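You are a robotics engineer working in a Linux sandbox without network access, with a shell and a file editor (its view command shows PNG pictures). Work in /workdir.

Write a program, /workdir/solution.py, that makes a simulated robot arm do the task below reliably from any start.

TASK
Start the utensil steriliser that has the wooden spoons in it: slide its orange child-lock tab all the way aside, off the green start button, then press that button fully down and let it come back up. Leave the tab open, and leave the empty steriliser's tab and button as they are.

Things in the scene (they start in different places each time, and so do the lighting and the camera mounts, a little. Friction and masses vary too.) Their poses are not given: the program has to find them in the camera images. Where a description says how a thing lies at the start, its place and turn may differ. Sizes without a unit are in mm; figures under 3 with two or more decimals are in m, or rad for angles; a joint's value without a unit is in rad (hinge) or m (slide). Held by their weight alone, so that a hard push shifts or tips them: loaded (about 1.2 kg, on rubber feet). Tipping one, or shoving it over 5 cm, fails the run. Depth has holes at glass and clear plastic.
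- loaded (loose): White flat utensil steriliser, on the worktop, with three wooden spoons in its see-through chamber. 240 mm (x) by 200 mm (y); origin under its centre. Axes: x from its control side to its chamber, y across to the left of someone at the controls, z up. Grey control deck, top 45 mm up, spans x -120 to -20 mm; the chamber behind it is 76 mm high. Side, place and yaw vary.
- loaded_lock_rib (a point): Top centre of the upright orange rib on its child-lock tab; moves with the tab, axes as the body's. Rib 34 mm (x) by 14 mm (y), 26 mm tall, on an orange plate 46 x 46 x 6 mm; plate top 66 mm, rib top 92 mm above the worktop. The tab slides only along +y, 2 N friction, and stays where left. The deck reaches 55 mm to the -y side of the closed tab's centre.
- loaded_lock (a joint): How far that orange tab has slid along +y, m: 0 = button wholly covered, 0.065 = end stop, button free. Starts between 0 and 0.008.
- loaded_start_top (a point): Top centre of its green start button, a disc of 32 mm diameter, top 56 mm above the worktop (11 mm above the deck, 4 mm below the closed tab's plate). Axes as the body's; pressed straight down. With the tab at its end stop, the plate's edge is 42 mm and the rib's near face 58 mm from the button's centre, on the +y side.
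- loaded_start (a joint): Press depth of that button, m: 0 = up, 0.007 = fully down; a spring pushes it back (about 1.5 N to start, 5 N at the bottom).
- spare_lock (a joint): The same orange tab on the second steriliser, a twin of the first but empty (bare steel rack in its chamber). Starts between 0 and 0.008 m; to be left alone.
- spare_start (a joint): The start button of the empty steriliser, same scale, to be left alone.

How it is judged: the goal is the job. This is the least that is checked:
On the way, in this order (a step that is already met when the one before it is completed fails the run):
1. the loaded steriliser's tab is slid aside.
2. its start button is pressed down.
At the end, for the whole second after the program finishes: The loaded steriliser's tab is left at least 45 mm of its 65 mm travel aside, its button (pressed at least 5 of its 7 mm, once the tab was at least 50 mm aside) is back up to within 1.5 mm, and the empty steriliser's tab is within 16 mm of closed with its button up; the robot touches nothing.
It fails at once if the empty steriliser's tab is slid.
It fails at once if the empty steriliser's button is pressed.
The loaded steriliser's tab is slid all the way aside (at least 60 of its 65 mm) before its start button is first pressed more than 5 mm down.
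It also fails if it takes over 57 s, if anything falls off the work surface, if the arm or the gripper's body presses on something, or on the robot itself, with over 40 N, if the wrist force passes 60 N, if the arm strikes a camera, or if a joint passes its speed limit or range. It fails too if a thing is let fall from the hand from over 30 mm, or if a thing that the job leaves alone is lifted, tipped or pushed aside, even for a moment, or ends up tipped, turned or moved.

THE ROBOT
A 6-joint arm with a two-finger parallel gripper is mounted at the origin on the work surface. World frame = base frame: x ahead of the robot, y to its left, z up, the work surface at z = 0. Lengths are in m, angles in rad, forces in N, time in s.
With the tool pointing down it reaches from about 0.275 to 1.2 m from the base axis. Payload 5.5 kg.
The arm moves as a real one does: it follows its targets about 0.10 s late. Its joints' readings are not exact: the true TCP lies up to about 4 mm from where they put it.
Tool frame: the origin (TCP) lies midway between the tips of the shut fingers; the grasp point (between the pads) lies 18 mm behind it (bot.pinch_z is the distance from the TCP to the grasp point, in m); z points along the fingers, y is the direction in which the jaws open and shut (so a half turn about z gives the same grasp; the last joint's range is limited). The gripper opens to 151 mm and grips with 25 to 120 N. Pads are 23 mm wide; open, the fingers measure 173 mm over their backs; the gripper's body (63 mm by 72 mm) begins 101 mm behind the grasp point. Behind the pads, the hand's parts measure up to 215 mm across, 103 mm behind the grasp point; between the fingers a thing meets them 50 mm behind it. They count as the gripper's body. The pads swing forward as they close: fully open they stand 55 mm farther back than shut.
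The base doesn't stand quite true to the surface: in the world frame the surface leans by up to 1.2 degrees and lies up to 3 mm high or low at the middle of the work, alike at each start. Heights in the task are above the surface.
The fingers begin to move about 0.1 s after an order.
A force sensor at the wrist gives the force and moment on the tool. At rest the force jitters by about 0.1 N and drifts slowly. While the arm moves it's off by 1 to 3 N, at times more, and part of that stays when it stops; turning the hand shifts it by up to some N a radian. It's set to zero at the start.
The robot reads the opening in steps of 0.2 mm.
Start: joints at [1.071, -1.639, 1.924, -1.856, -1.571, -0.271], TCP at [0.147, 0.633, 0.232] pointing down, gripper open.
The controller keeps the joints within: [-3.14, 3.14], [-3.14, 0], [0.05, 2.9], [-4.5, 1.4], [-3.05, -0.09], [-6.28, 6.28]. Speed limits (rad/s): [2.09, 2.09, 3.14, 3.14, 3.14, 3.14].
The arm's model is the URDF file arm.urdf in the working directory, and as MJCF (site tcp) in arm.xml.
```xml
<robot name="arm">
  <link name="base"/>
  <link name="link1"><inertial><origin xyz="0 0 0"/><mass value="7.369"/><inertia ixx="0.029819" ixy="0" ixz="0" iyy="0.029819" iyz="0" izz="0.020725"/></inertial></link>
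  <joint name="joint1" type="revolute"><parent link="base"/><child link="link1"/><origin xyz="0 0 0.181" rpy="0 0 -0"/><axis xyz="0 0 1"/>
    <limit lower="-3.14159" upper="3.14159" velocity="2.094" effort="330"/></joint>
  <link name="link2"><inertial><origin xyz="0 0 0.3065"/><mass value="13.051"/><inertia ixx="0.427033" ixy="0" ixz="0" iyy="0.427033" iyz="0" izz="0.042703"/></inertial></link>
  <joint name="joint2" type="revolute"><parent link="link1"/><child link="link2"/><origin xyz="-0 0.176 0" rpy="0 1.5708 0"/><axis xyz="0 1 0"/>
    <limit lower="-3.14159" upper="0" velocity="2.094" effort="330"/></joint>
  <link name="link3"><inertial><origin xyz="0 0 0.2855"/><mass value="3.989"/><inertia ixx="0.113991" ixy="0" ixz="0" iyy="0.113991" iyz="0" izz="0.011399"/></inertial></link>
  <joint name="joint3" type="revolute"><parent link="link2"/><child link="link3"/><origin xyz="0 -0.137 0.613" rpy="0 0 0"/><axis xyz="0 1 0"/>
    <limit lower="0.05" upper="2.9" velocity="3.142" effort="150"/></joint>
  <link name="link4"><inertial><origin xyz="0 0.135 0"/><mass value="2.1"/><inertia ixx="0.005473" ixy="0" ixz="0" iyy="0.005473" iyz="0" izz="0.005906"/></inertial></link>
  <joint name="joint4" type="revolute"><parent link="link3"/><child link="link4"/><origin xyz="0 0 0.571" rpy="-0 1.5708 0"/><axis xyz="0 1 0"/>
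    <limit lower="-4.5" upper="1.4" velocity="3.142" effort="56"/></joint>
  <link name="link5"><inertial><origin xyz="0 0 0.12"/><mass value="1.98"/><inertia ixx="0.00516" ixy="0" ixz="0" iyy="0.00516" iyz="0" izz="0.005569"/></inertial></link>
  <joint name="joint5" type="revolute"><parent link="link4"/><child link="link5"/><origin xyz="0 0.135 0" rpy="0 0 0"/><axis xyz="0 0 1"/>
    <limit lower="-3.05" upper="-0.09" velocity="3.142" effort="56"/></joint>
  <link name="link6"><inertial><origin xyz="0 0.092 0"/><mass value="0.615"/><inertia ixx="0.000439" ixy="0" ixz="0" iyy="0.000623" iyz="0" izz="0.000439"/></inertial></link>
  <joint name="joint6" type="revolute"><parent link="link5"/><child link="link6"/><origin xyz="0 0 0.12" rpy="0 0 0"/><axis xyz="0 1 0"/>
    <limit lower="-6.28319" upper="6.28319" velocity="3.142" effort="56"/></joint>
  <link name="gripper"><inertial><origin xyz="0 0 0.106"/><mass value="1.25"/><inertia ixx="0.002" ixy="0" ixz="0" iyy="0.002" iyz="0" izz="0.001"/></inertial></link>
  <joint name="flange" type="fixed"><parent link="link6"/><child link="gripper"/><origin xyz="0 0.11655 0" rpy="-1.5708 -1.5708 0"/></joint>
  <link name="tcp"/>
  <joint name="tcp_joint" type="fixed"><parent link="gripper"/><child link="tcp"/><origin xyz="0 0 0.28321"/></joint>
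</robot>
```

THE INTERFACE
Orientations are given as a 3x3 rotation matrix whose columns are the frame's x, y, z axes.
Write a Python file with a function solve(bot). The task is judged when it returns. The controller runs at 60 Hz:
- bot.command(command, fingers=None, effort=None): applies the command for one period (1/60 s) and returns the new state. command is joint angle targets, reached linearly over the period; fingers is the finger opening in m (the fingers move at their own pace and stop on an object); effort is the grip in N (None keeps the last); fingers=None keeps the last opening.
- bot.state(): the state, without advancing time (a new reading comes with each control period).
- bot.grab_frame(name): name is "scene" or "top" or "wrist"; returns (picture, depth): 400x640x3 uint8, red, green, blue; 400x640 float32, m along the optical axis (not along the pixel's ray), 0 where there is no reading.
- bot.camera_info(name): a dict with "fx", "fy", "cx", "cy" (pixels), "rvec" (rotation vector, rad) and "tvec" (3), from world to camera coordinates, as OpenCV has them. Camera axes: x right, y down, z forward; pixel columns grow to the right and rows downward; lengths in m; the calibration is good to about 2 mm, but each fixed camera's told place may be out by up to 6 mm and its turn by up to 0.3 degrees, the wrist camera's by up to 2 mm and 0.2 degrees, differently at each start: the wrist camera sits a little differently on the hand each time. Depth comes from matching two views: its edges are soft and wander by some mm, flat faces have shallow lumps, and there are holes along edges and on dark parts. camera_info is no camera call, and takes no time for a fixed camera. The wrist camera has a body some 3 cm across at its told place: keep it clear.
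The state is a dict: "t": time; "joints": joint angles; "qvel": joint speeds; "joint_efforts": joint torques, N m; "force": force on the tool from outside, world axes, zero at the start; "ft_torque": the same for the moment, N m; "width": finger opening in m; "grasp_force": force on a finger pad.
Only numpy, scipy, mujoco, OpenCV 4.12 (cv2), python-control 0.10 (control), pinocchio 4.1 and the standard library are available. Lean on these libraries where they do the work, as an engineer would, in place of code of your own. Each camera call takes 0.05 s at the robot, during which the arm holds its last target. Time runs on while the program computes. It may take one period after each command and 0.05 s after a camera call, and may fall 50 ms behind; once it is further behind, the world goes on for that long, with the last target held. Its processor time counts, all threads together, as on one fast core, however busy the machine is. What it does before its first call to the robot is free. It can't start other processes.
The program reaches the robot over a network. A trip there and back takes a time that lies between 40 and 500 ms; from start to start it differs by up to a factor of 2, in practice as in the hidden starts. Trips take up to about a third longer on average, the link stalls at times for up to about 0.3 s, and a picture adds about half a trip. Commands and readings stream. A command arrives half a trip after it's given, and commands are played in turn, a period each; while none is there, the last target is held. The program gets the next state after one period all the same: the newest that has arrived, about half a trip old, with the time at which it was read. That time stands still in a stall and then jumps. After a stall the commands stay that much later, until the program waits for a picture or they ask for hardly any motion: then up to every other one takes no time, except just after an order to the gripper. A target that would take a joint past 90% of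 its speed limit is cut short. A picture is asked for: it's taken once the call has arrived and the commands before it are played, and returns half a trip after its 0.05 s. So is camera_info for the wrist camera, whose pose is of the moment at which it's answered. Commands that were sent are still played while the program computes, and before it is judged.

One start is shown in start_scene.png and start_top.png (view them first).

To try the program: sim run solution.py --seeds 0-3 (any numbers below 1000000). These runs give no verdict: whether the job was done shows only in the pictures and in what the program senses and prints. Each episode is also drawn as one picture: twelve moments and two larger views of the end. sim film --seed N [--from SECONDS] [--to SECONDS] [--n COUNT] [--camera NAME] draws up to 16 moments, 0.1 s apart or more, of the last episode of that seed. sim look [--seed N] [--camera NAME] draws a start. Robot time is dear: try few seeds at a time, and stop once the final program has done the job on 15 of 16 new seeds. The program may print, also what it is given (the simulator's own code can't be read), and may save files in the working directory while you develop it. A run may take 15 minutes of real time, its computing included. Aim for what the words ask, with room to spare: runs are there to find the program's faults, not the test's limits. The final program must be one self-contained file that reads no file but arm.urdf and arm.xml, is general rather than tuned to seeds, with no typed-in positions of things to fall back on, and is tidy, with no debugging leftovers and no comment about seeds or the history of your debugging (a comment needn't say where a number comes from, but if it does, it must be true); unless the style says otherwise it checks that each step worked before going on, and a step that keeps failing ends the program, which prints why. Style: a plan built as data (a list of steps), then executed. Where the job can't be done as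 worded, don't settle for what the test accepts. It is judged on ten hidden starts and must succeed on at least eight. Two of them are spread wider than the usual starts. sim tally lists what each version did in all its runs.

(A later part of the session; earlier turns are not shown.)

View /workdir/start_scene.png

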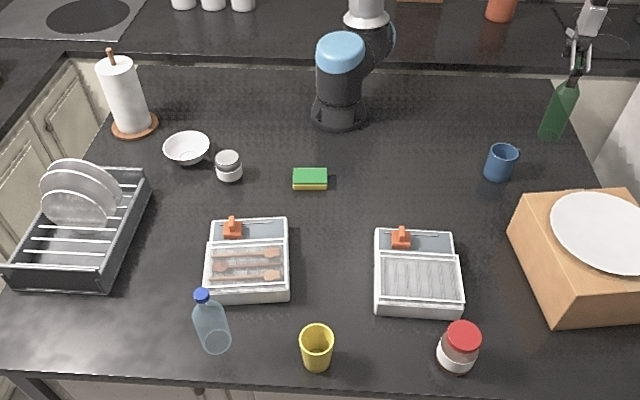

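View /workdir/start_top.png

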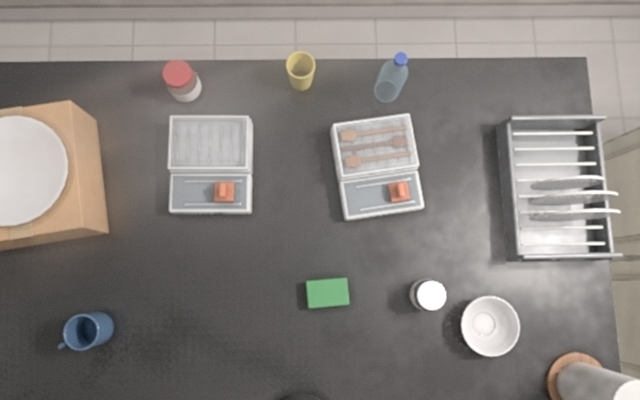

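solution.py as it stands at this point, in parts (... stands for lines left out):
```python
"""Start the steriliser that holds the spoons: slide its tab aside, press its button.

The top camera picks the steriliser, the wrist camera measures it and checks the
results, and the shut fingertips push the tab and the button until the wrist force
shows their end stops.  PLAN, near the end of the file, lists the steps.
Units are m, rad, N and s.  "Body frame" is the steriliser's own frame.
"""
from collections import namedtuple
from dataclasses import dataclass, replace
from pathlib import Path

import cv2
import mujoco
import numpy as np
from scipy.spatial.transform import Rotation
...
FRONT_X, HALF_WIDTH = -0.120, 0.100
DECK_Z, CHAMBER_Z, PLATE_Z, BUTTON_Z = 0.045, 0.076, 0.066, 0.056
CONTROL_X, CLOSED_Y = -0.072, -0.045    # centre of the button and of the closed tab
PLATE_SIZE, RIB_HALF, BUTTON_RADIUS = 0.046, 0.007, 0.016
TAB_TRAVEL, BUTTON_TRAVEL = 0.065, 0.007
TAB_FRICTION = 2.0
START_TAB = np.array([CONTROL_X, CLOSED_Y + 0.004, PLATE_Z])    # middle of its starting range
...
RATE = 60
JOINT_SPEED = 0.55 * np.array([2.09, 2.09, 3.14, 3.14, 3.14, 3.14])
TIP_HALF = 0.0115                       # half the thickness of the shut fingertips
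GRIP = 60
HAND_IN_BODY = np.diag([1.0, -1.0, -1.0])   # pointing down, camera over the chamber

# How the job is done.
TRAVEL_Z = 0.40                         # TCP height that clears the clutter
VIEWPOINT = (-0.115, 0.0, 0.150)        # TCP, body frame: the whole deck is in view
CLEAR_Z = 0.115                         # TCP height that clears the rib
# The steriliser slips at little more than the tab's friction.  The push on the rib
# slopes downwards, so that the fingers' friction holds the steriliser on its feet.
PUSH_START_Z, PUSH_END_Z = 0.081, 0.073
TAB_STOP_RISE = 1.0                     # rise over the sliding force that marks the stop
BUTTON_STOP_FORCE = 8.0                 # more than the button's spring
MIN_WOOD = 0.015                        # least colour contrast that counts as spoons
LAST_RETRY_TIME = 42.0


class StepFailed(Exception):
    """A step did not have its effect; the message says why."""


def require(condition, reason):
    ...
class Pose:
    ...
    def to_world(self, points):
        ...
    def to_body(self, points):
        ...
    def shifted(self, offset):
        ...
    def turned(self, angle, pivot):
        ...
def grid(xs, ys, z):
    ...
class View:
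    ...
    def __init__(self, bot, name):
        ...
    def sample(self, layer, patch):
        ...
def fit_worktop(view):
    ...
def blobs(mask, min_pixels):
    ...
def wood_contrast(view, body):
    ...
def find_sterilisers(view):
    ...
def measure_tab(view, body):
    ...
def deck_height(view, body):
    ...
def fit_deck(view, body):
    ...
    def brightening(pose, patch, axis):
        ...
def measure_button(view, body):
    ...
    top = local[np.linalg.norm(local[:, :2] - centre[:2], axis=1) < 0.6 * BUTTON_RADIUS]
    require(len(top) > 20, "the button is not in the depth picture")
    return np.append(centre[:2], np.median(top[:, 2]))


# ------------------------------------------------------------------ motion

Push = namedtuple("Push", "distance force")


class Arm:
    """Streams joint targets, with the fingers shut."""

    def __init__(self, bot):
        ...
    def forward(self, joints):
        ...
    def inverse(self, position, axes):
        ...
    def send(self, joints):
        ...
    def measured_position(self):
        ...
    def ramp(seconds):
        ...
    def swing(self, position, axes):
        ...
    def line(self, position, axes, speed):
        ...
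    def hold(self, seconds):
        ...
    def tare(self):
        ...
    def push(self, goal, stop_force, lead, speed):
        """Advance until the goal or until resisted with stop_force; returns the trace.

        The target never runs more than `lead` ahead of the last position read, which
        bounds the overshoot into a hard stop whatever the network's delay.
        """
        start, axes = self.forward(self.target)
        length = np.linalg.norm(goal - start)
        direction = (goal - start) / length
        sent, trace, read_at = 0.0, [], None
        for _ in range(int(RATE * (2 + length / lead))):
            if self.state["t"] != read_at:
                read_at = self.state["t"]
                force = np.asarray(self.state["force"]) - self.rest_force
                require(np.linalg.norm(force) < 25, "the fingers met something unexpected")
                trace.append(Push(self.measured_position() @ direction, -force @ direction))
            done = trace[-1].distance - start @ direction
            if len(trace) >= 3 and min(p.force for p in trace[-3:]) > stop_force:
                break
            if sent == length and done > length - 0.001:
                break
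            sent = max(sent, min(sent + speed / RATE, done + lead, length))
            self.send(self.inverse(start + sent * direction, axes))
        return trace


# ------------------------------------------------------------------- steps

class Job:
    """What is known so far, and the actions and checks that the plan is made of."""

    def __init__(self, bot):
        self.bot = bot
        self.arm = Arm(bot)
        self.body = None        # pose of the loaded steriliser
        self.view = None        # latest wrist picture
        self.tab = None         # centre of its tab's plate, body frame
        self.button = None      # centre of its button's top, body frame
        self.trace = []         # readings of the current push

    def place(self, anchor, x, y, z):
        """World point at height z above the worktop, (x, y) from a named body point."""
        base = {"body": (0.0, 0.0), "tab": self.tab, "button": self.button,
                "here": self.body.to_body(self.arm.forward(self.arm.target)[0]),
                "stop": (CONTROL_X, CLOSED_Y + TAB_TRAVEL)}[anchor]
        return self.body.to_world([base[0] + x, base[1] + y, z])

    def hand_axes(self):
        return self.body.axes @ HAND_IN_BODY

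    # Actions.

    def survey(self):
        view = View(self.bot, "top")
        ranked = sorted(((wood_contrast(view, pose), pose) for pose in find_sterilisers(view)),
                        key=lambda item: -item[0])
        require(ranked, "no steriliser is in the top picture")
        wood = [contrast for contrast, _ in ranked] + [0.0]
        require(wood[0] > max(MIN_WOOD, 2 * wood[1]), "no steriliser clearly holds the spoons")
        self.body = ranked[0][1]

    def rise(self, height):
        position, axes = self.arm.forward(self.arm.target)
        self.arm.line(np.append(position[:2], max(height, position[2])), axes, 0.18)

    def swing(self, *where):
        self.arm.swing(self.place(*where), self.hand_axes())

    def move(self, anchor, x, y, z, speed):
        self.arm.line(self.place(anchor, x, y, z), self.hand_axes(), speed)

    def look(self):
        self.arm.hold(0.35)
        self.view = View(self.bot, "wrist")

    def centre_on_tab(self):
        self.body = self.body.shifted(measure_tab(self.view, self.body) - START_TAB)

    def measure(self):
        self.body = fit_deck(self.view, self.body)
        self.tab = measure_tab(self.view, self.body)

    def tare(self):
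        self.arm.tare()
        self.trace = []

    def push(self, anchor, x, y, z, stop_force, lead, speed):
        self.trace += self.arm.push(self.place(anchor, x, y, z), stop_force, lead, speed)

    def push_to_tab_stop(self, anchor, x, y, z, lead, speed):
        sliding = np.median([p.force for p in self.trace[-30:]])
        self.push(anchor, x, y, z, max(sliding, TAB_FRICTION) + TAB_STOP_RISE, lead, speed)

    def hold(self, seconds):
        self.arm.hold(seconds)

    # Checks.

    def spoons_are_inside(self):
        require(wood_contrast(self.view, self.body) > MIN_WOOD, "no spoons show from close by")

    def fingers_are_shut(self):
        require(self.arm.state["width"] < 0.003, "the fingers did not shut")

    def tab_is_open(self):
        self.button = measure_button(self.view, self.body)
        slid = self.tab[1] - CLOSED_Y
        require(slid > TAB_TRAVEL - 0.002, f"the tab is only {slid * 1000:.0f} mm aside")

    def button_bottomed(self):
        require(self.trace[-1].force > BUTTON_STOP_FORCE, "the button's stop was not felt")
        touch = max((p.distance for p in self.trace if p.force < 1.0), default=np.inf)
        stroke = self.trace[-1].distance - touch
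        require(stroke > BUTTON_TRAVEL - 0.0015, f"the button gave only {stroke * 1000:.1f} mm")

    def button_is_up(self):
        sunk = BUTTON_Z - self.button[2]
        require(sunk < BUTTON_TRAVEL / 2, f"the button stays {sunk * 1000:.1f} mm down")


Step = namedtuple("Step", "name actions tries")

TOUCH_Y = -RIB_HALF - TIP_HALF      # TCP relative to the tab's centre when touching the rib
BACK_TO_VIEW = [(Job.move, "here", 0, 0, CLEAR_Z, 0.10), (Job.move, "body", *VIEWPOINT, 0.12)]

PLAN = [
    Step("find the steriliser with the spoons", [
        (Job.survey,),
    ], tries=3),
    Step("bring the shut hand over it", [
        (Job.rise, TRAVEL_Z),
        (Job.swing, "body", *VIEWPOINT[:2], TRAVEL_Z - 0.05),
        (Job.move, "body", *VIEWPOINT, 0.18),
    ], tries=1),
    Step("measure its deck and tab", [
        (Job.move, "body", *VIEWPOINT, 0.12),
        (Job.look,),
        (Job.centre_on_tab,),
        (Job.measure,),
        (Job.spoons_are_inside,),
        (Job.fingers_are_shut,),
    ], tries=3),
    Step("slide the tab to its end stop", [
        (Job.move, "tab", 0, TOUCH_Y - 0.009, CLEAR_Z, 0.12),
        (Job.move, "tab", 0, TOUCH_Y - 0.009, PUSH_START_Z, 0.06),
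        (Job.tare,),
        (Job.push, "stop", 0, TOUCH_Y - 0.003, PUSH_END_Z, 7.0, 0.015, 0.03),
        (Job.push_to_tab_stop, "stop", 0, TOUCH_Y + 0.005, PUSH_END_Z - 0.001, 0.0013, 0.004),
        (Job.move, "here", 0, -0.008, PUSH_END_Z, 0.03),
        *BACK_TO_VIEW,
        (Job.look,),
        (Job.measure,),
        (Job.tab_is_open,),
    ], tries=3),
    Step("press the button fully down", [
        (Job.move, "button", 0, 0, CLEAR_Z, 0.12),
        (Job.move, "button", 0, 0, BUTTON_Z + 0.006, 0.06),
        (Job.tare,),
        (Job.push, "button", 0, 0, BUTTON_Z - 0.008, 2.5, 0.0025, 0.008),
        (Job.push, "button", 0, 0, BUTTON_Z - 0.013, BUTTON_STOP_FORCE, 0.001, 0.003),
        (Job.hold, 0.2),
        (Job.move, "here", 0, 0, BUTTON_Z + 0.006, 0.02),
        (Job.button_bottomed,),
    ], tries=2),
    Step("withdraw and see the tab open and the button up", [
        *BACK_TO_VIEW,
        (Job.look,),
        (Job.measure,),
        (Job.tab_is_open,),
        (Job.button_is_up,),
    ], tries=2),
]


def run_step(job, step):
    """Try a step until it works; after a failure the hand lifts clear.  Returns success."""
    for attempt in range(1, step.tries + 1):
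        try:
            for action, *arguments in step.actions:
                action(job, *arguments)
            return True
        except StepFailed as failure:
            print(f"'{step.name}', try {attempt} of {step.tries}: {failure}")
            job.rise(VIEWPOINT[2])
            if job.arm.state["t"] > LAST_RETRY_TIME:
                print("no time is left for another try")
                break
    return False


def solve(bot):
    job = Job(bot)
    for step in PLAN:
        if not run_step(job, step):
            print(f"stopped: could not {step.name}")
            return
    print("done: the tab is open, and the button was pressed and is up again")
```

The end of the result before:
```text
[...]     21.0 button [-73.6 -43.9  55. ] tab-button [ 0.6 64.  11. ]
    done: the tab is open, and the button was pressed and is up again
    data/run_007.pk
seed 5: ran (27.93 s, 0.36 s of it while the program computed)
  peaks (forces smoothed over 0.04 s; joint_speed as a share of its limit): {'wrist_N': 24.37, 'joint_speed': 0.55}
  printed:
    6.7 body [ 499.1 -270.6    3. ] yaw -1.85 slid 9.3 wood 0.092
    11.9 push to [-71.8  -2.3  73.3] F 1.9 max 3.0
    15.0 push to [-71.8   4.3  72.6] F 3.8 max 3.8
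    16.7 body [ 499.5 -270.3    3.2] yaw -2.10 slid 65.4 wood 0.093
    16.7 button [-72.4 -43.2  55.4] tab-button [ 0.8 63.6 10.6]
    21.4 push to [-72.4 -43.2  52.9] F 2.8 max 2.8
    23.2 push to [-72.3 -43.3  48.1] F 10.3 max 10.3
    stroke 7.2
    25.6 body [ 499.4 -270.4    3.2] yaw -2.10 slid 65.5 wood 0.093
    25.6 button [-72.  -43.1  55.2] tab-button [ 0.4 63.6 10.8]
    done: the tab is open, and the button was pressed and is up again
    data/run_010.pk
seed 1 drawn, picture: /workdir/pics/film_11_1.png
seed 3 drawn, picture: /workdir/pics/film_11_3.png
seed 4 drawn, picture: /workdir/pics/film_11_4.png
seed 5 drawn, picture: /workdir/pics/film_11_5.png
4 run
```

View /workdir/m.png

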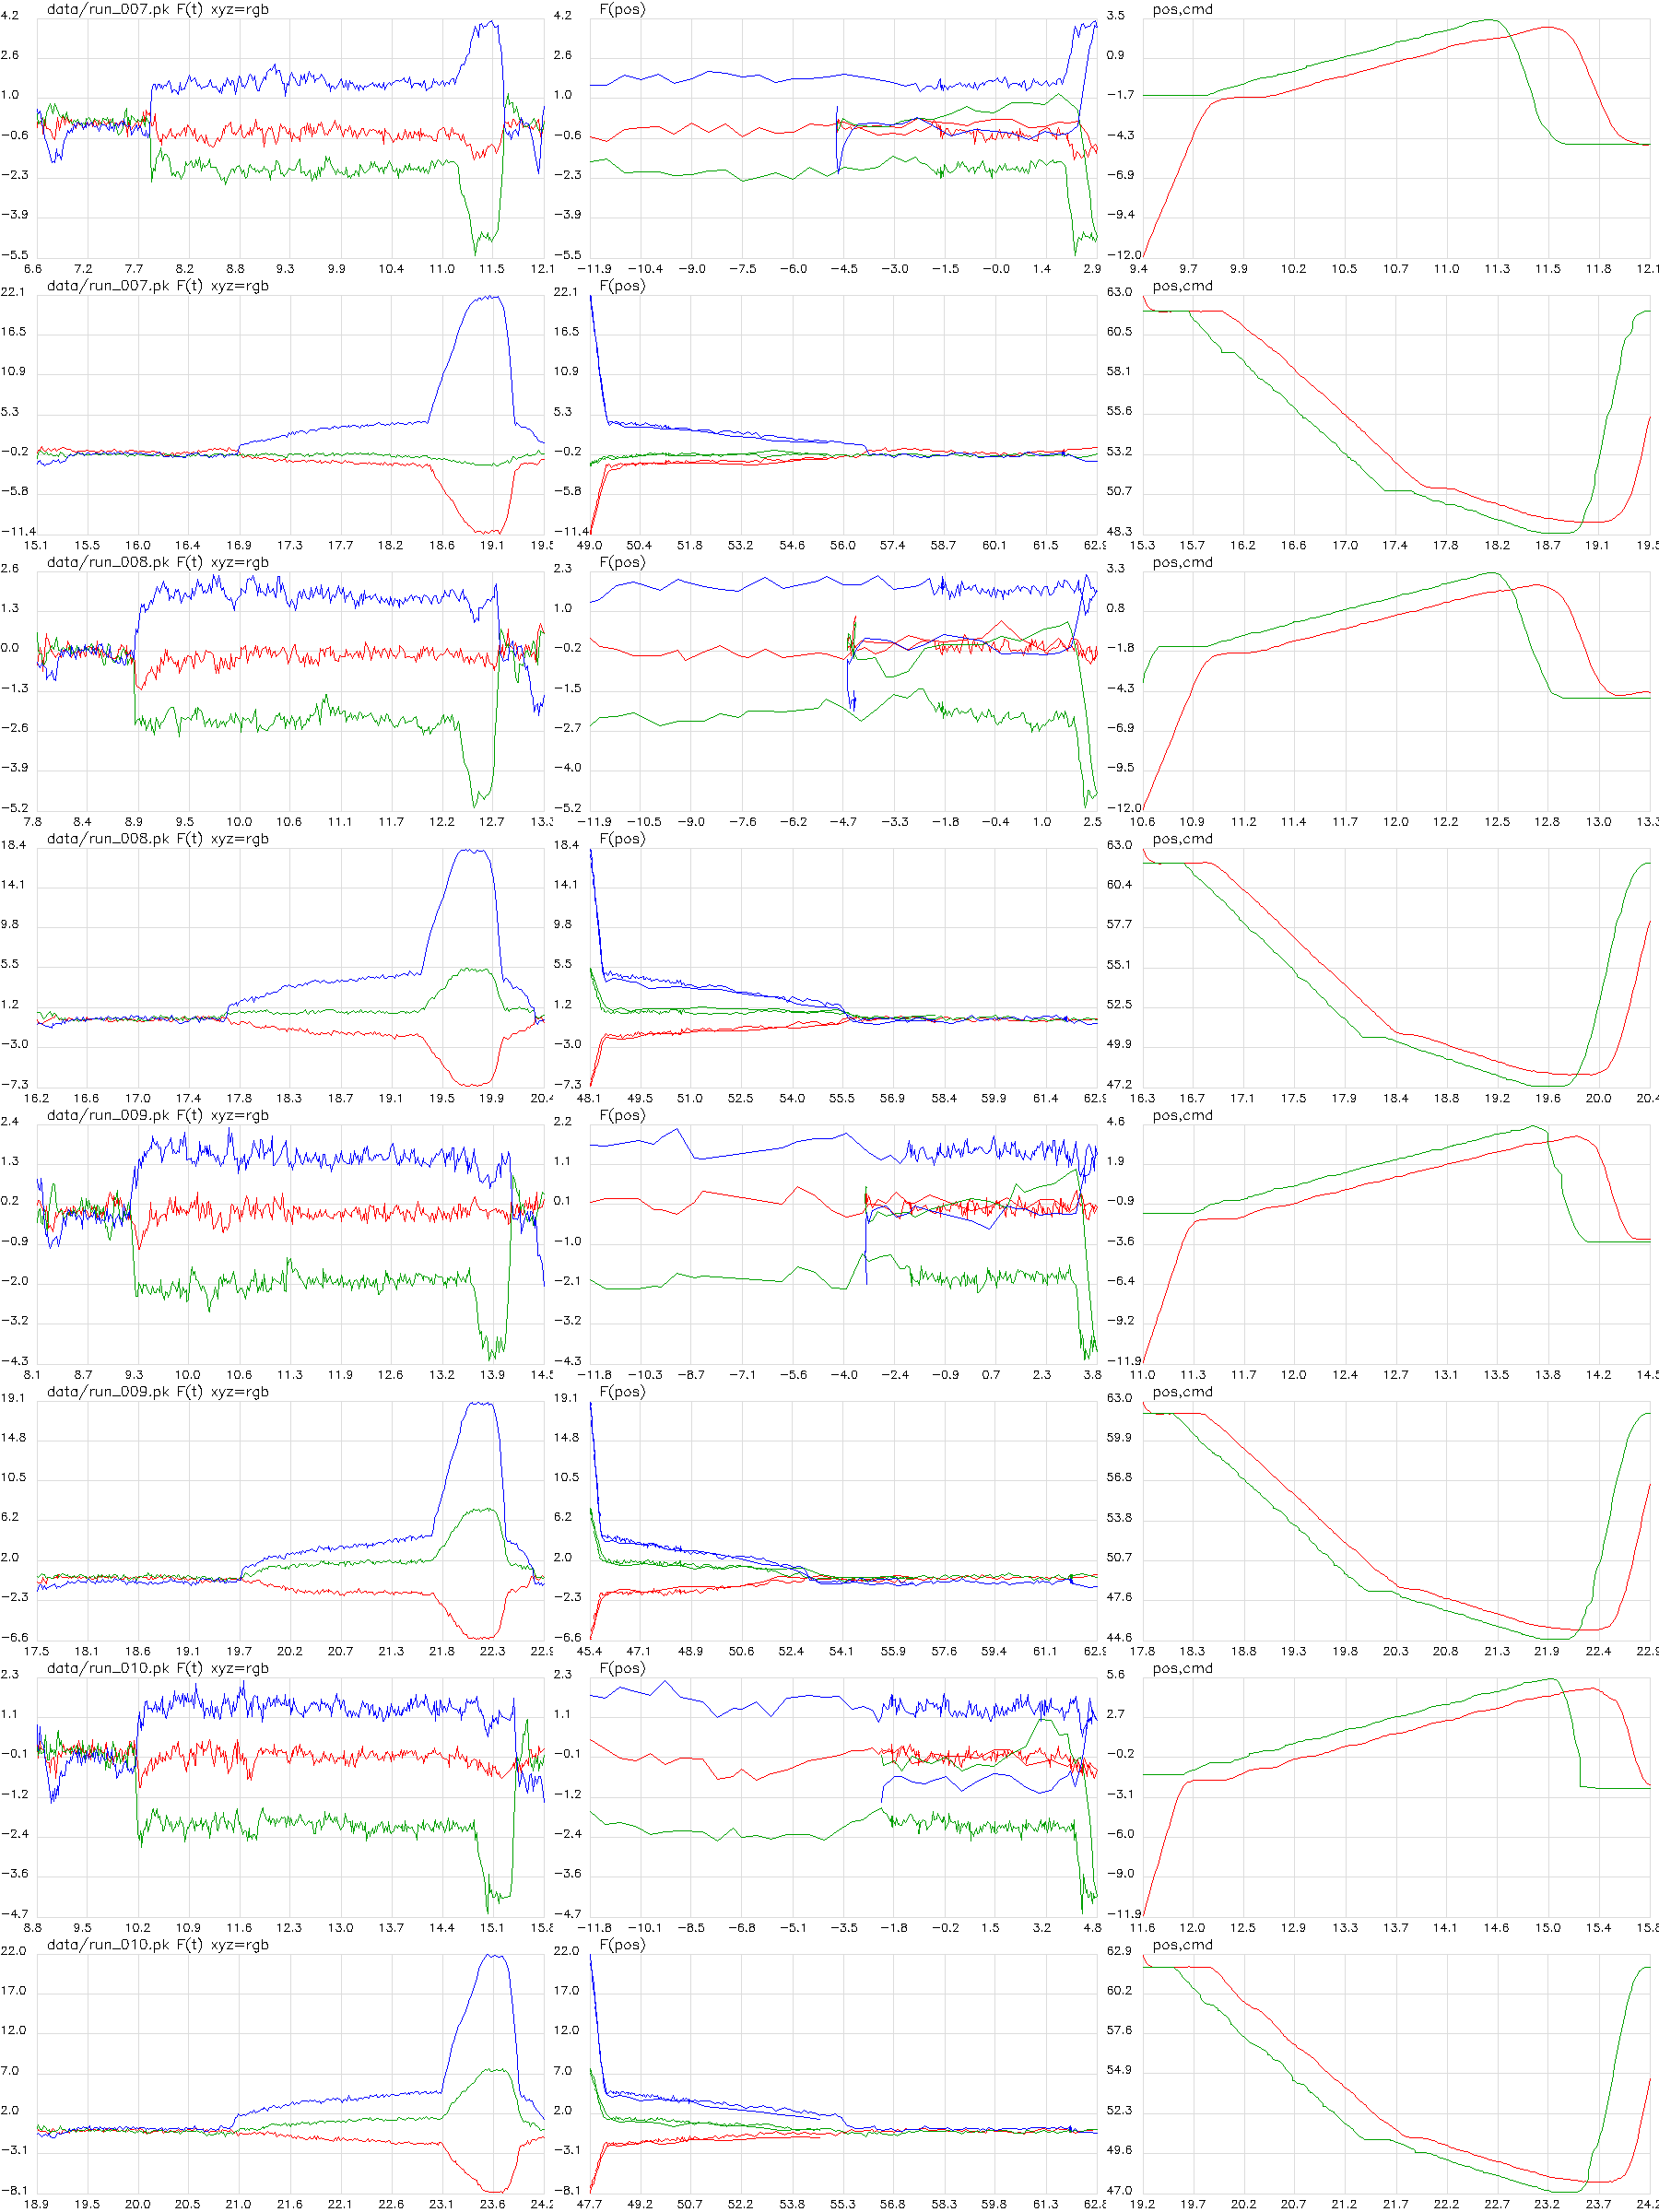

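```bash
cd /workdir; python - <<'E'
s=open('solution.py').read()
i=s.index('# ------------------------------------------------------------------- steps')
s=s[:i]+'''# ------------------------------------------------------------------- steps

# A TCP goal: x and y from a named point, along the body's axes; z above the worktop.
At = namedtuple("At", "anchor x y z")


class Job:
    """What is known so far, and the actions and checks that the plan is made of."""

    def __init__(self, bot):
        self.bot = bot
        self.arm = Arm(bot)
        self.body = None        # pose of the loaded steriliser
        self.view = None        # latest wrist picture
        self.tab = None         # centre of its tab's plate, body frame
        self.button = None      # centre of its button's top before the press, body frame
        self.trace = []         # readings since the last tare

    def place(self, at):
        base = {"body": (0.0, 0.0), "tab": self.tab, "button": self.button,
                "open tab": (CONTROL_X, CLOSED_Y + TAB_TRAVEL),
                "hand": self.body.to_body(self.arm.forward(self.arm.target)[0])}[at.anchor]
        return self.body.to_world([base[0] + at.x, base[1] + at.y, at.z])

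    # Actions.

    def survey(self):
        view = View(self.bot, "top")
        ranked = sorted(((wood_contrast(view, pose), pose) for pose in find_sterilisers(view)),
                        key=lambda item: -item[0])
        require(ranked, "no steriliser is in the top picture")
        wood = [contrast for contrast, _ in ranked] + [0.0]
        require(wood[0] > max(MIN_WOOD, 2 * wood[1]), "no steriliser clearly holds the spoons")
        self.body = ranked[0][1]

    def rise(self, height):
        position, axes = self.arm.forward(self.arm.target)
        self.arm.line(np.append(position[:2], max(height, position[2])), axes, 0.18)

    def swing(self, to):
        self.arm.swing(self.place(to), self.body.axes @ HAND_IN_BODY)

    def move(self, to, speed=0.12):
        self.arm.line(self.place(to), self.body.axes @ HAND_IN_BODY, speed)

    def hold(self, seconds):
        self.arm.hold(seconds)

    def look(self):
        self.arm.hold(0.35)
        self.view = View(self.bot, "wrist")

    def centre_on_closed_tab(self):
        self.body = self.body.shifted(measure_tab(self.view, self.body) - START_TAB)

    def locate_deck_and_tab(self):
        self.body = fit_deck(self.view, self.body)
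        self.tab = measure_tab(self.view, self.body)

    def locate_button(self):
        self.button = measure_button(self.view, self.body)

    def tare(self):
        self.arm.tare()
        self.trace = []

    def push(self, to, stop_force, lead, speed):
        self.trace += self.arm.push(self.place(to), stop_force, lead, speed)

    def push_until_force_rises(self, to, rise, lead, speed):
        sliding = np.median([reading.force for reading in self.trace[-30:]])
        self.push(to, max(sliding, TAB_FRICTION) + rise, lead, speed)

    # Checks.

    def check_spoons(self):
        require(wood_contrast(self.view, self.body) > MIN_WOOD, "no spoons show from close by")

    def check_fingers_shut(self):
        require(self.arm.state["width"] < 0.003, "the fingers did not shut")

    def check_tab_open(self):
        slid = self.tab[1] - CLOSED_Y
        require(slid > TAB_TRAVEL - 0.002, f"the tab is only {slid * 1000:.1f} mm aside")
        print(f"the tab is {slid * 1000:.1f} mm aside")

    def check_button_bottomed(self):
        last = self.trace[-1]
        require(last.force > BUTTON_STOP_FORCE, "the button's stop was not felt")
        free = [reading.distance for reading in self.trace if reading.force < TOUCH_FORCE]
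        stroke = last.distance - max(free, default=self.trace[0].distance)
        require(stroke > BUTTON_TRAVEL - 0.0015, f"the button gave only {stroke * 1000:.1f} mm")
        print(f"the button went down {stroke * 1000:.1f} mm to its stop")

    def check_button_up(self):
        sunk = self.button[2] - measure_button(self.view, self.body)[2]
        require(sunk < 0.0015, f"the button stays {sunk * 1000:.1f} mm down")
        print(f"the button is back within {abs(sunk) * 1000:.1f} mm of its first height")


# -------------------------------------------------------------------- plan

Step = namedtuple("Step", "name tries actions")
Action = namedtuple("Action", "method arguments")


def do(method, **arguments):
    return Action(method, arguments)


VIEWPOINT = At("body", -0.115, 0.0, 0.150)  # the fingers hide none of the deck from here
TOUCH_Y = -RIB_HALF - TIP_HALF              # TCP, from the tab's centre, when on the rib
LOOK_AGAIN = [
    do(Job.move, to=At("hand", 0, 0, CLEAR_Z), speed=0.10),
    do(Job.move, to=VIEWPOINT),
    do(Job.look),
    do(Job.locate_deck_and_tab),
]

PLAN = [
    Step("find the steriliser with the spoons", tries=3, actions=[
        do(Job.survey),
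    ]),
    Step("bring the shut hand over it", tries=1, actions=[
        do(Job.rise, height=TRAVEL_Z),
        do(Job.swing, to=VIEWPOINT._replace(z=TRAVEL_Z - 0.05)),
        do(Job.check_fingers_shut),
    ]),
    Step("measure its deck and tab", tries=3, actions=[
        do(Job.move, to=VIEWPOINT, speed=0.18),
        do(Job.look),
        do(Job.centre_on_closed_tab),
        do(Job.locate_deck_and_tab),
        do(Job.check_spoons),
    ]),
    Step("slide the tab to its end stop", tries=3, actions=[
        do(Job.move, to=At("tab", 0, TOUCH_Y - 0.009, CLEAR_Z)),
        do(Job.move, to=At("tab", 0, TOUCH_Y - 0.009, PUSH_START_Z), speed=0.06),
        do(Job.tare),
        do(Job.push, to=At("open tab", 0, TOUCH_Y - 0.003, PUSH_END_Z),
           stop_force=7.0, lead=0.015, speed=0.03),
        do(Job.push_until_force_rises, to=At("open tab", 0, TOUCH_Y + 0.007, PUSH_END_Z - 0.001),
           rise=1.0, lead=0.0013, speed=0.004),
        do(Job.move, to=At("hand", 0, -0.008, PUSH_END_Z), speed=0.03),
        *LOOK_AGAIN,
        do(Job.check_tab_open),
        do(Job.locate_button),
    ]),
    Step("press the button fully down", tries=2, actions=[
        do(Job.move, to=At("button", 0, 0, CLEAR_Z)),
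        do(Job.move, to=At("button", 0, 0, BUTTON_Z + 0.006), speed=0.06),
        do(Job.tare),
        do(Job.push, to=At("button", 0, 0, BUTTON_Z - 0.008),
           stop_force=2.5, lead=0.0025, speed=0.008),
        do(Job.push, to=At("button", 0, 0, BUTTON_Z - 0.015),
           stop_force=BUTTON_STOP_FORCE, lead=0.0008, speed=0.003),
        do(Job.hold, seconds=0.2),
        do(Job.move, to=At("hand", 0, 0, BUTTON_Z + 0.006), speed=0.02),
        do(Job.check_button_bottomed),
    ]),
    Step("withdraw and see the tab open and the button up", tries=2, actions=[
        *LOOK_AGAIN,
        do(Job.check_tab_open),
        do(Job.check_button_up),
    ]),
]


def run_step(job, step):
    """Try a step until it works; after a failure the hand lifts clear.  Returns success."""
    for attempt in range(1, step.tries + 1):
        try:
            for action in step.actions:
                action.method(job, **action.arguments)
            return True
        except StepFailed as failure:
            print(f"'{step.name}', try {attempt} of {step.tries}: {failure}")
            job.rise(VIEWPOINT.z)
            if job.arm.state["t"] > LAST_RETRY_TIME:
                print("no time is left for another try")
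                break
    return False


def solve(bot):
    job = Job(bot)
    for step in PLAN:
        if not run_step(job, step):
            print(f"stopped: could not {step.name}")
            return
    print("done")
'''
def rep(a,b):
    global s
    assert a in s,a
    s=s.replace(a,b)
rep("VIEWPOINT = (-0.115, 0.0, 0.150)        # TCP, body frame: the whole deck is in view\n","")
rep("TAB_STOP_RISE = 1.0                     # rise over the sliding force that marks the stop\n","TOUCH_FORCE = 1.0                       # less than the button's preload\n")
rep("LAST_RETRY_TIME = 42.0","LAST_RETRY_TIME = 42.0                  # a later retry would not end in time")
rep('Push = namedtuple("Push"','Reading = namedtuple("Reading"')
rep("trace.append(Push(","trace.append(Reading(")
rep("min(p.force for p in","min(reading.force for reading in")
rep("the shut fingertips push the tab and the button until the wrist force\nshows","the shut fingertips push the tab and the button until the wrist force\nshows")
open('solution.py','w').write(s)
E
sim run solution.py --seeds 100-103
```

```text
seed 100: ran (24.66 s, 0.33 s of it while the program computed)
  peaks (forces smoothed over 0.04 s; joint_speed as a share of its limit): {'wrist_N': 17.14, 'joint_speed': 0.52}
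  printed:
    the tab is 64.4 mm aside
    the button went down 7.2 mm to its stop
    the tab is 64.4 mm aside
    the button is back within 0.2 mm of its first height
    done
seed 101: ran (24.82 s, 0.32 s of it while the program computed)
  peaks (forces smoothed over 0.04 s; joint_speed as a share of its limit): {'wrist_N': 21.36, 'joint_speed': 0.55}
  printed:
    the tab is 65.1 mm aside
    the button went down 7.3 mm to its stop
    the tab is 65.1 mm aside
    the button is back within 0.1 mm of its first height
    done
seed 102: ran (24.11 s, 0.28 s of it while the program computed)
  peaks (forces smoothed over 0.04 s; joint_speed as a share of its limit): {'wrist_N': 20.87, 'joint_speed': 0.54}
  printed:
    the tab is 65.1 mm aside
    the button went down 7.3 mm to its stop
    the tab is 65.2 mm aside
    the button is back within 0.0 mm of its first height
    done
seed 103: ran (24.22 s, 0.3 s of it while the program computed)
  peaks (forces smoothed over 0.04 s; joint_speed as a share of its limit): {'wrist_N': 18.76, 'joint_speed': 0.55}
  printed:
    the tab is 65.0 mm aside
    the button went down 7.3 mm to its stop
    the tab is 65.0 mm aside
    the button is back within 0.2 mm of its first height
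    done
seed 100 drawn, picture: /workdir/pics/film_15_100.png
seed 101 drawn, picture: /workdir/pics/film_15_101.png
seed 102 drawn, picture: /workdir/pics/film_15_102.png
seed 103 drawn, picture: /workdir/pics/film_15_103.png
4 run
```

```bash
cd /workdir; sim run solution.py --seeds 104-109 | grep -v drawn
```

View /workdir/pics/film_15_100.png

```text
seed 104: ran (22.97 s, 0.33 s of it while the program computed)
  peaks (forces smoothed over 0.04 s; joint_speed as a share of its limit): {'wrist_N': 18.24, 'joint_speed': 0.54}
  printed:
    the tab is 64.7 mm aside
    the button went down 7.3 mm to its stop
    the tab is 64.6 mm aside
    the button is back within 0.0 mm of its first height
    done
seed 105: ran (23.71 s, 0.3 s of it while the program computed)
  peaks (forces smoothed over 0.04 s; joint_speed as a share of its limit): {'wrist_N': 21.02, 'joint_speed': 0.54}
  printed:
    the tab is 65.1 mm aside
    the button went down 7.3 mm to its stop
    the tab is 64.9 mm aside
    the button is back within 0.4 mm of its first height
    done
seed 106: ran (24.83 s, 0.23 s of it while the program computed)
  peaks (forces smoothed over 0.04 s; joint_speed as a share of its limit): {'wrist_N': 18.53, 'joint_speed': 0.55}
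  printed:
    the tab is 65.0 mm aside
    the button went down 7.2 mm to its stop
    the tab is 65.1 mm aside
    the button is back within 0.2 mm of its first height
    done
seed 107: ran (21.96 s, 0.32 s of it while the program computed)
  peaks (forces smoothed over 0.04 s; joint_speed as a share of its limit): {'wrist_N': 20.6, 'joint_speed': 0.54}
  printed:
    the tab is 64.5 mm aside
    the button went down 7.3 mm to its stop
    the tab is 64.5 mm aside
    the button is back within 0.0 mm of its first height
    done
seed 108: ran (21.3 s, 0.23 s of it while the program computed)
  peaks (forces smoothed over 0.04 s; joint_speed as a share of its limit): {'wrist_N': 21.32, 'joint_speed': 0.54}
  printed:
    the tab is 64.5 mm aside
    the button went down 7.2 mm to its stop
    the tab is 64.4 mm aside
    the button is back within 0.1 mm of its first height
    done
seed 109: ran (24.23 s, 0.23 s of it while the program computed)
  peaks (forces smoothed over 0.04 s; joint_speed as a share of its limit): {'wrist_N': 23.66, 'joint_speed': 0.55}
  printed:
    the tab is 65.1 mm aside
    the button went down 7.3 mm to its stop
    the tab is 65.1 mm aside
    the button is back within 0.2 mm of its first height
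    done
6 run
```

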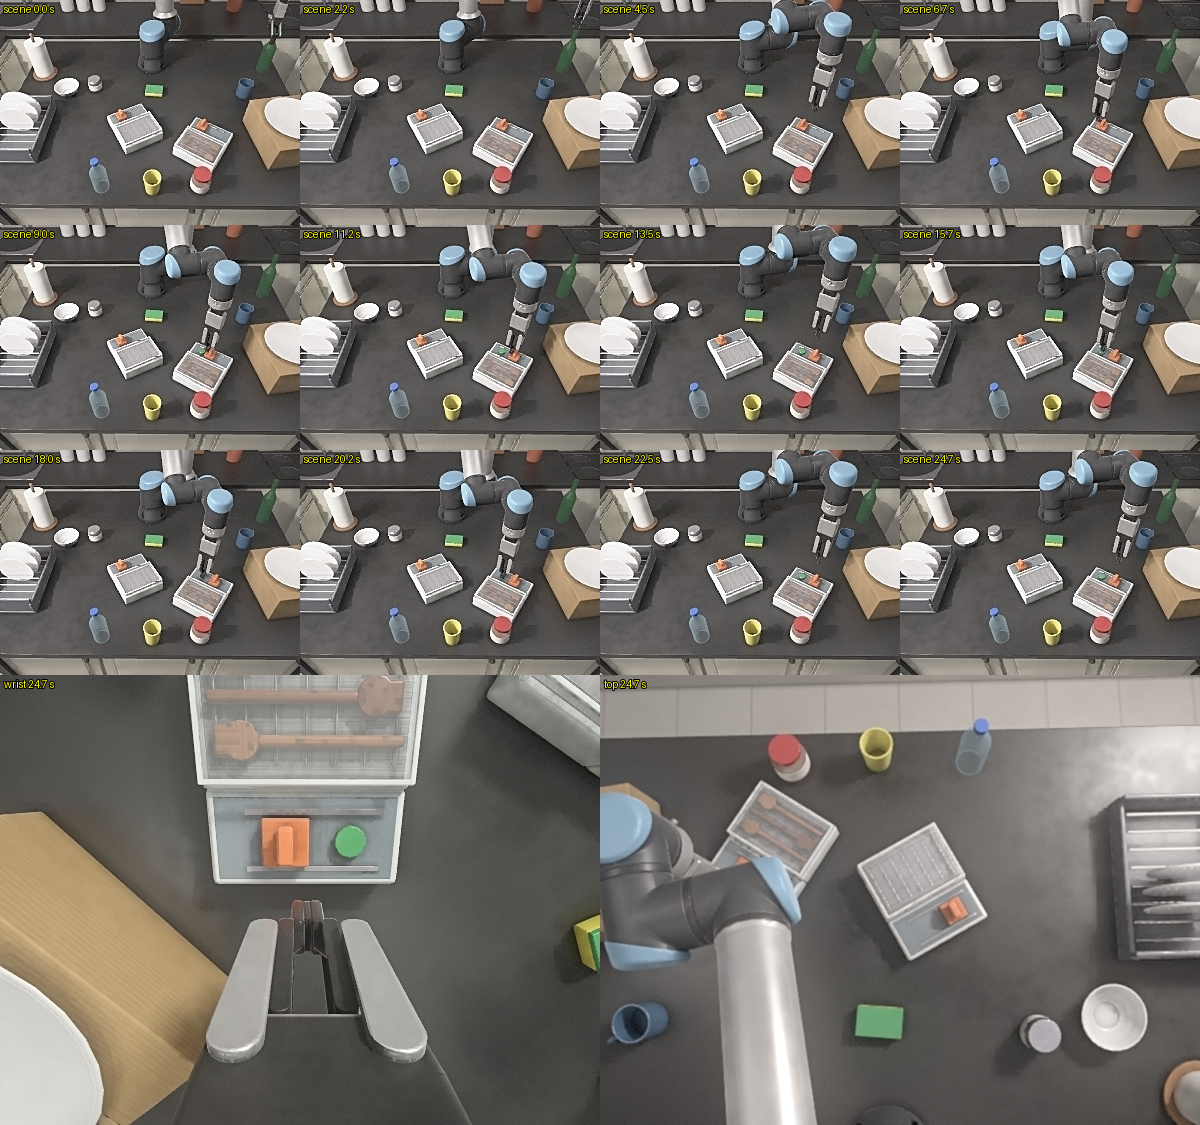

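```bash
cd /workdir; sim run solution.py --seeds 110-115 | grep -v drawn; sim tally; python -c "
import cv2,numpy as np,glob
T=[]
for s in range(100,116):
    I=cv2.imread(glob.glob(f'pics/film_*_{s}.png')[0])
    T.append(np.hstack([I[:225,:300],I[450:675,900:],cv2.resize(I[675:,:600],(300,225),interpolation=cv2.INTER_AREA)]))
cv2.imwrite('m.png',np.vstack([np.hstack(T[i:i+2]) for i in range(0,16,2)]))"
```

View /workdir/m.png

```text
seed 110: ran (24.57 s, 0.32 s of it while the program computed)
  peaks (forces smoothed over 0.04 s; joint_speed as a share of its limit): {'wrist_N': 19.86, 'joint_speed': 0.55}
  printed:
    the tab is 66.1 mm aside
    the button went down 7.3 mm to its stop
    the tab is 65.6 mm aside
    the button is back within 0.2 mm of its first height
    done
seed 111: ran (24.17 s, 0.27 s of it while the program computed)
  peaks (forces smoothed over 0.04 s; joint_speed as a share of its limit): {'wrist_N': 22.46, 'joint_speed': 0.54}
  printed:
    the tab is 64.8 mm aside
    the button went down 7.2 mm to its stop
    the tab is 64.6 mm aside
    the button is back within 0.1 mm of its first height
    done
seed 112: ran (24.17 s, 0.31 s of it while the program computed)
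  peaks (forces smoothed over 0.04 s; joint_speed as a share of its limit): {'wrist_N': 20.12, 'joint_speed': 0.54}
  printed:
    the tab is 64.9 mm aside
    the button went down 7.2 mm to its stop
    the tab is 64.9 mm aside
    the button is back within 0.1 mm of its first height
    done
seed 113: ran (24.89 s, 0.29 s of it while the program computed)
  peaks (forces smoothed over 0.04 s; joint_speed as a share of its limit): {'wrist_N': 23.05, 'joint_speed': 0.55}
  printed:
    the tab is 65.8 mm aside
    the button went down 7.2 mm to its stop
    the tab is 65.6 mm aside
    the button is back within 0.3 mm of its first height
    done
seed 114: ran (27.34 s, 0.27 s of it while the program computed)
  peaks (forces smoothed over 0.04 s; joint_speed as a share of its limit): {'wrist_N': 20.96, 'joint_speed': 0.55}
  printed:
    the tab is 65.0 mm aside
    the button went down 7.1 mm to its stop
    the tab is 65.0 mm aside
    the button is back within 0.1 mm of its first height
    done
seed 115: ran (25.39 s, 0.3 s of it while the program computed)
  peaks (forces smoothed over 0.04 s; joint_speed as a share of its limit): {'wrist_N': 19.82, 'joint_speed': 0.55}
  printed:
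    the tab is 65.7 mm aside
    the button went down 7.2 mm to its stop
    the tab is 65.8 mm aside
    the button is back within 0.0 mm of its first height
    done
6 run
version 1, probe.py: 3 runs, on seeds 1-3; peak wrist force 0 N, highest fall 0 mm, largest shift of a thing to be left alone 0 mm
version 2, probe.py: 2 runs, on seeds 1-2; peak wrist force 3 N, highest fall 0 mm, largest shift of a thing to be left alone 0 mm
version 3, dev.py: 2 runs, on seeds 1-2; peak wrist force 19 N, highest fall 0 mm, largest shift of a thing to be left alone 0 mm
version 4, dev.py: 4 runs, on seeds 1,3-5; peak wrist force 25 N, highest fall 0 mm, largest shift of a thing to be left alone 0 mm
version 5, solution.py as it stands: 16 runs, on seeds 100-115; peak wrist force 24 N, highest fall 0 mm, largest shift of a thing to be left alone 0 mm
```

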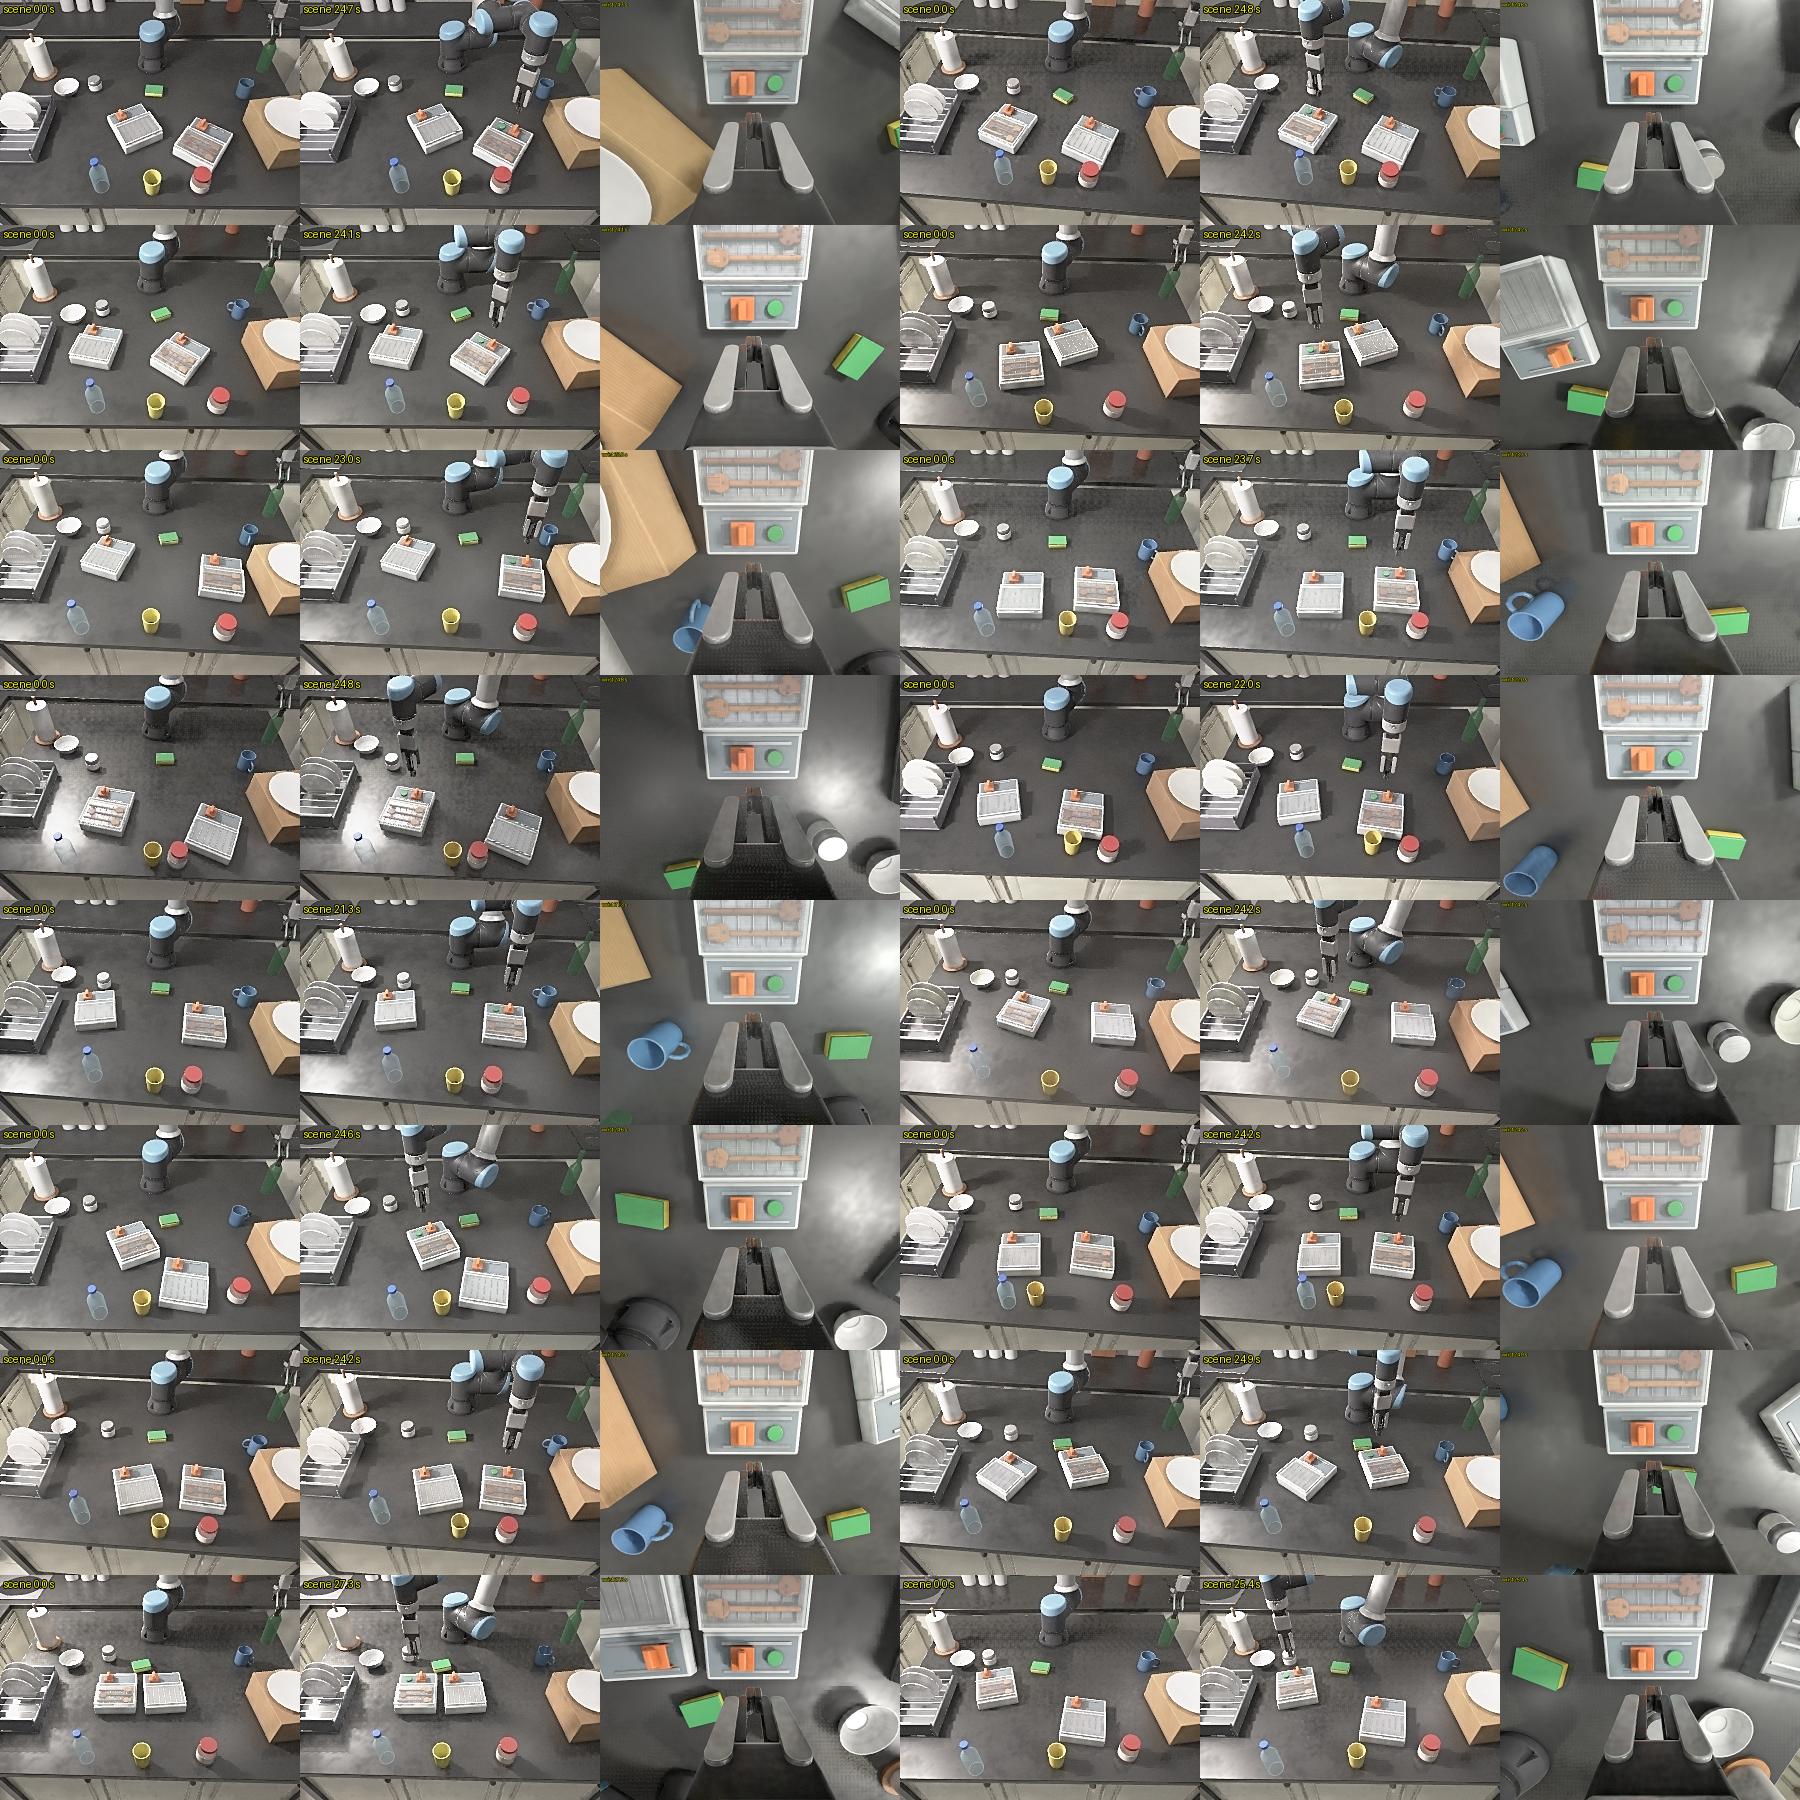

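```bash
cd /workdir; rm -rf a[1-4].py base.py probe.py dev.py tail.py off.py plot.py m.png data __pycache__; ls; sed -n 1,45p solution.py; sim tally | tail -1
```

```text
arm.urdf
arm.xml
pics
solution.py
start_scene.png
start_top.png
"""Start the steriliser that holds the spoons: slide its tab aside, press its button.

The top camera picks the steriliser, the wrist camera measures it and checks the
results, and the shut fingertips push the tab and the button until the wrist force
shows their end stops.  PLAN, near the end of the file, lists the steps.
Units are m, rad, N and s.  "Body frame" is the steriliser's own frame.
"""
from collections import namedtuple
from dataclasses import dataclass, replace
from pathlib import Path

import cv2
import mujoco
import numpy as np
from scipy.spatial.transform import Rotation

# The steriliser, in its body frame.
FRONT_X, HALF_WIDTH = -0.120, 0.100
DECK_Z, CHAMBER_Z, PLATE_Z, BUTTON_Z = 0.045, 0.076, 0.066, 0.056
CONTROL_X, CLOSED_Y = -0.072, -0.045    # centre of the button and of the closed tab
PLATE_SIZE, RIB_HALF, BUTTON_RADIUS = 0.046, 0.007, 0.016
TAB_TRAVEL, BUTTON_TRAVEL = 0.065, 0.007
TAB_FRICTION = 2.0
START_TAB = np.array([CONTROL_X, CLOSED_Y + 0.004, PLATE_Z])    # middle of its starting range

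# The robot.
RATE = 60
JOINT_SPEED = 0.55 * np.array([2.09, 2.09, 3.14, 3.14, 3.14, 3.14])
TIP_HALF = 0.0115                       # half the thickness of the shut fingertips
GRIP = 60
HAND_IN_BODY = np.diag([1.0, -1.0, -1.0])   # pointing down, camera over the chamber

# How the job is done.
TRAVEL_Z = 0.40                         # TCP height that clears the clutter
CLEAR_Z = 0.115                         # TCP height that clears the rib
# The steriliser slips at little more than the tab's friction.  The push on the rib
# slopes downwards, so that the fingers' friction holds the steriliser on its feet.
PUSH_START_Z, PUSH_END_Z = 0.081, 0.073
TOUCH_FORCE = 1.0                       # less than the button's preload
BUTTON_STOP_FORCE = 8.0                 # more than the button's spring
MIN_WOOD = 0.015                        # least colour contrast that counts as spoons
LAST_RETRY_TIME = 42.0                  # a later retry would not end in time


class StepFailed(Exception):
version 5, solution.py as it stands: 16 runs, on seeds 100-115; peak wrist force 24 N, highest fall 0 mm, largest shift of a thing to be left alone 0 mm
```

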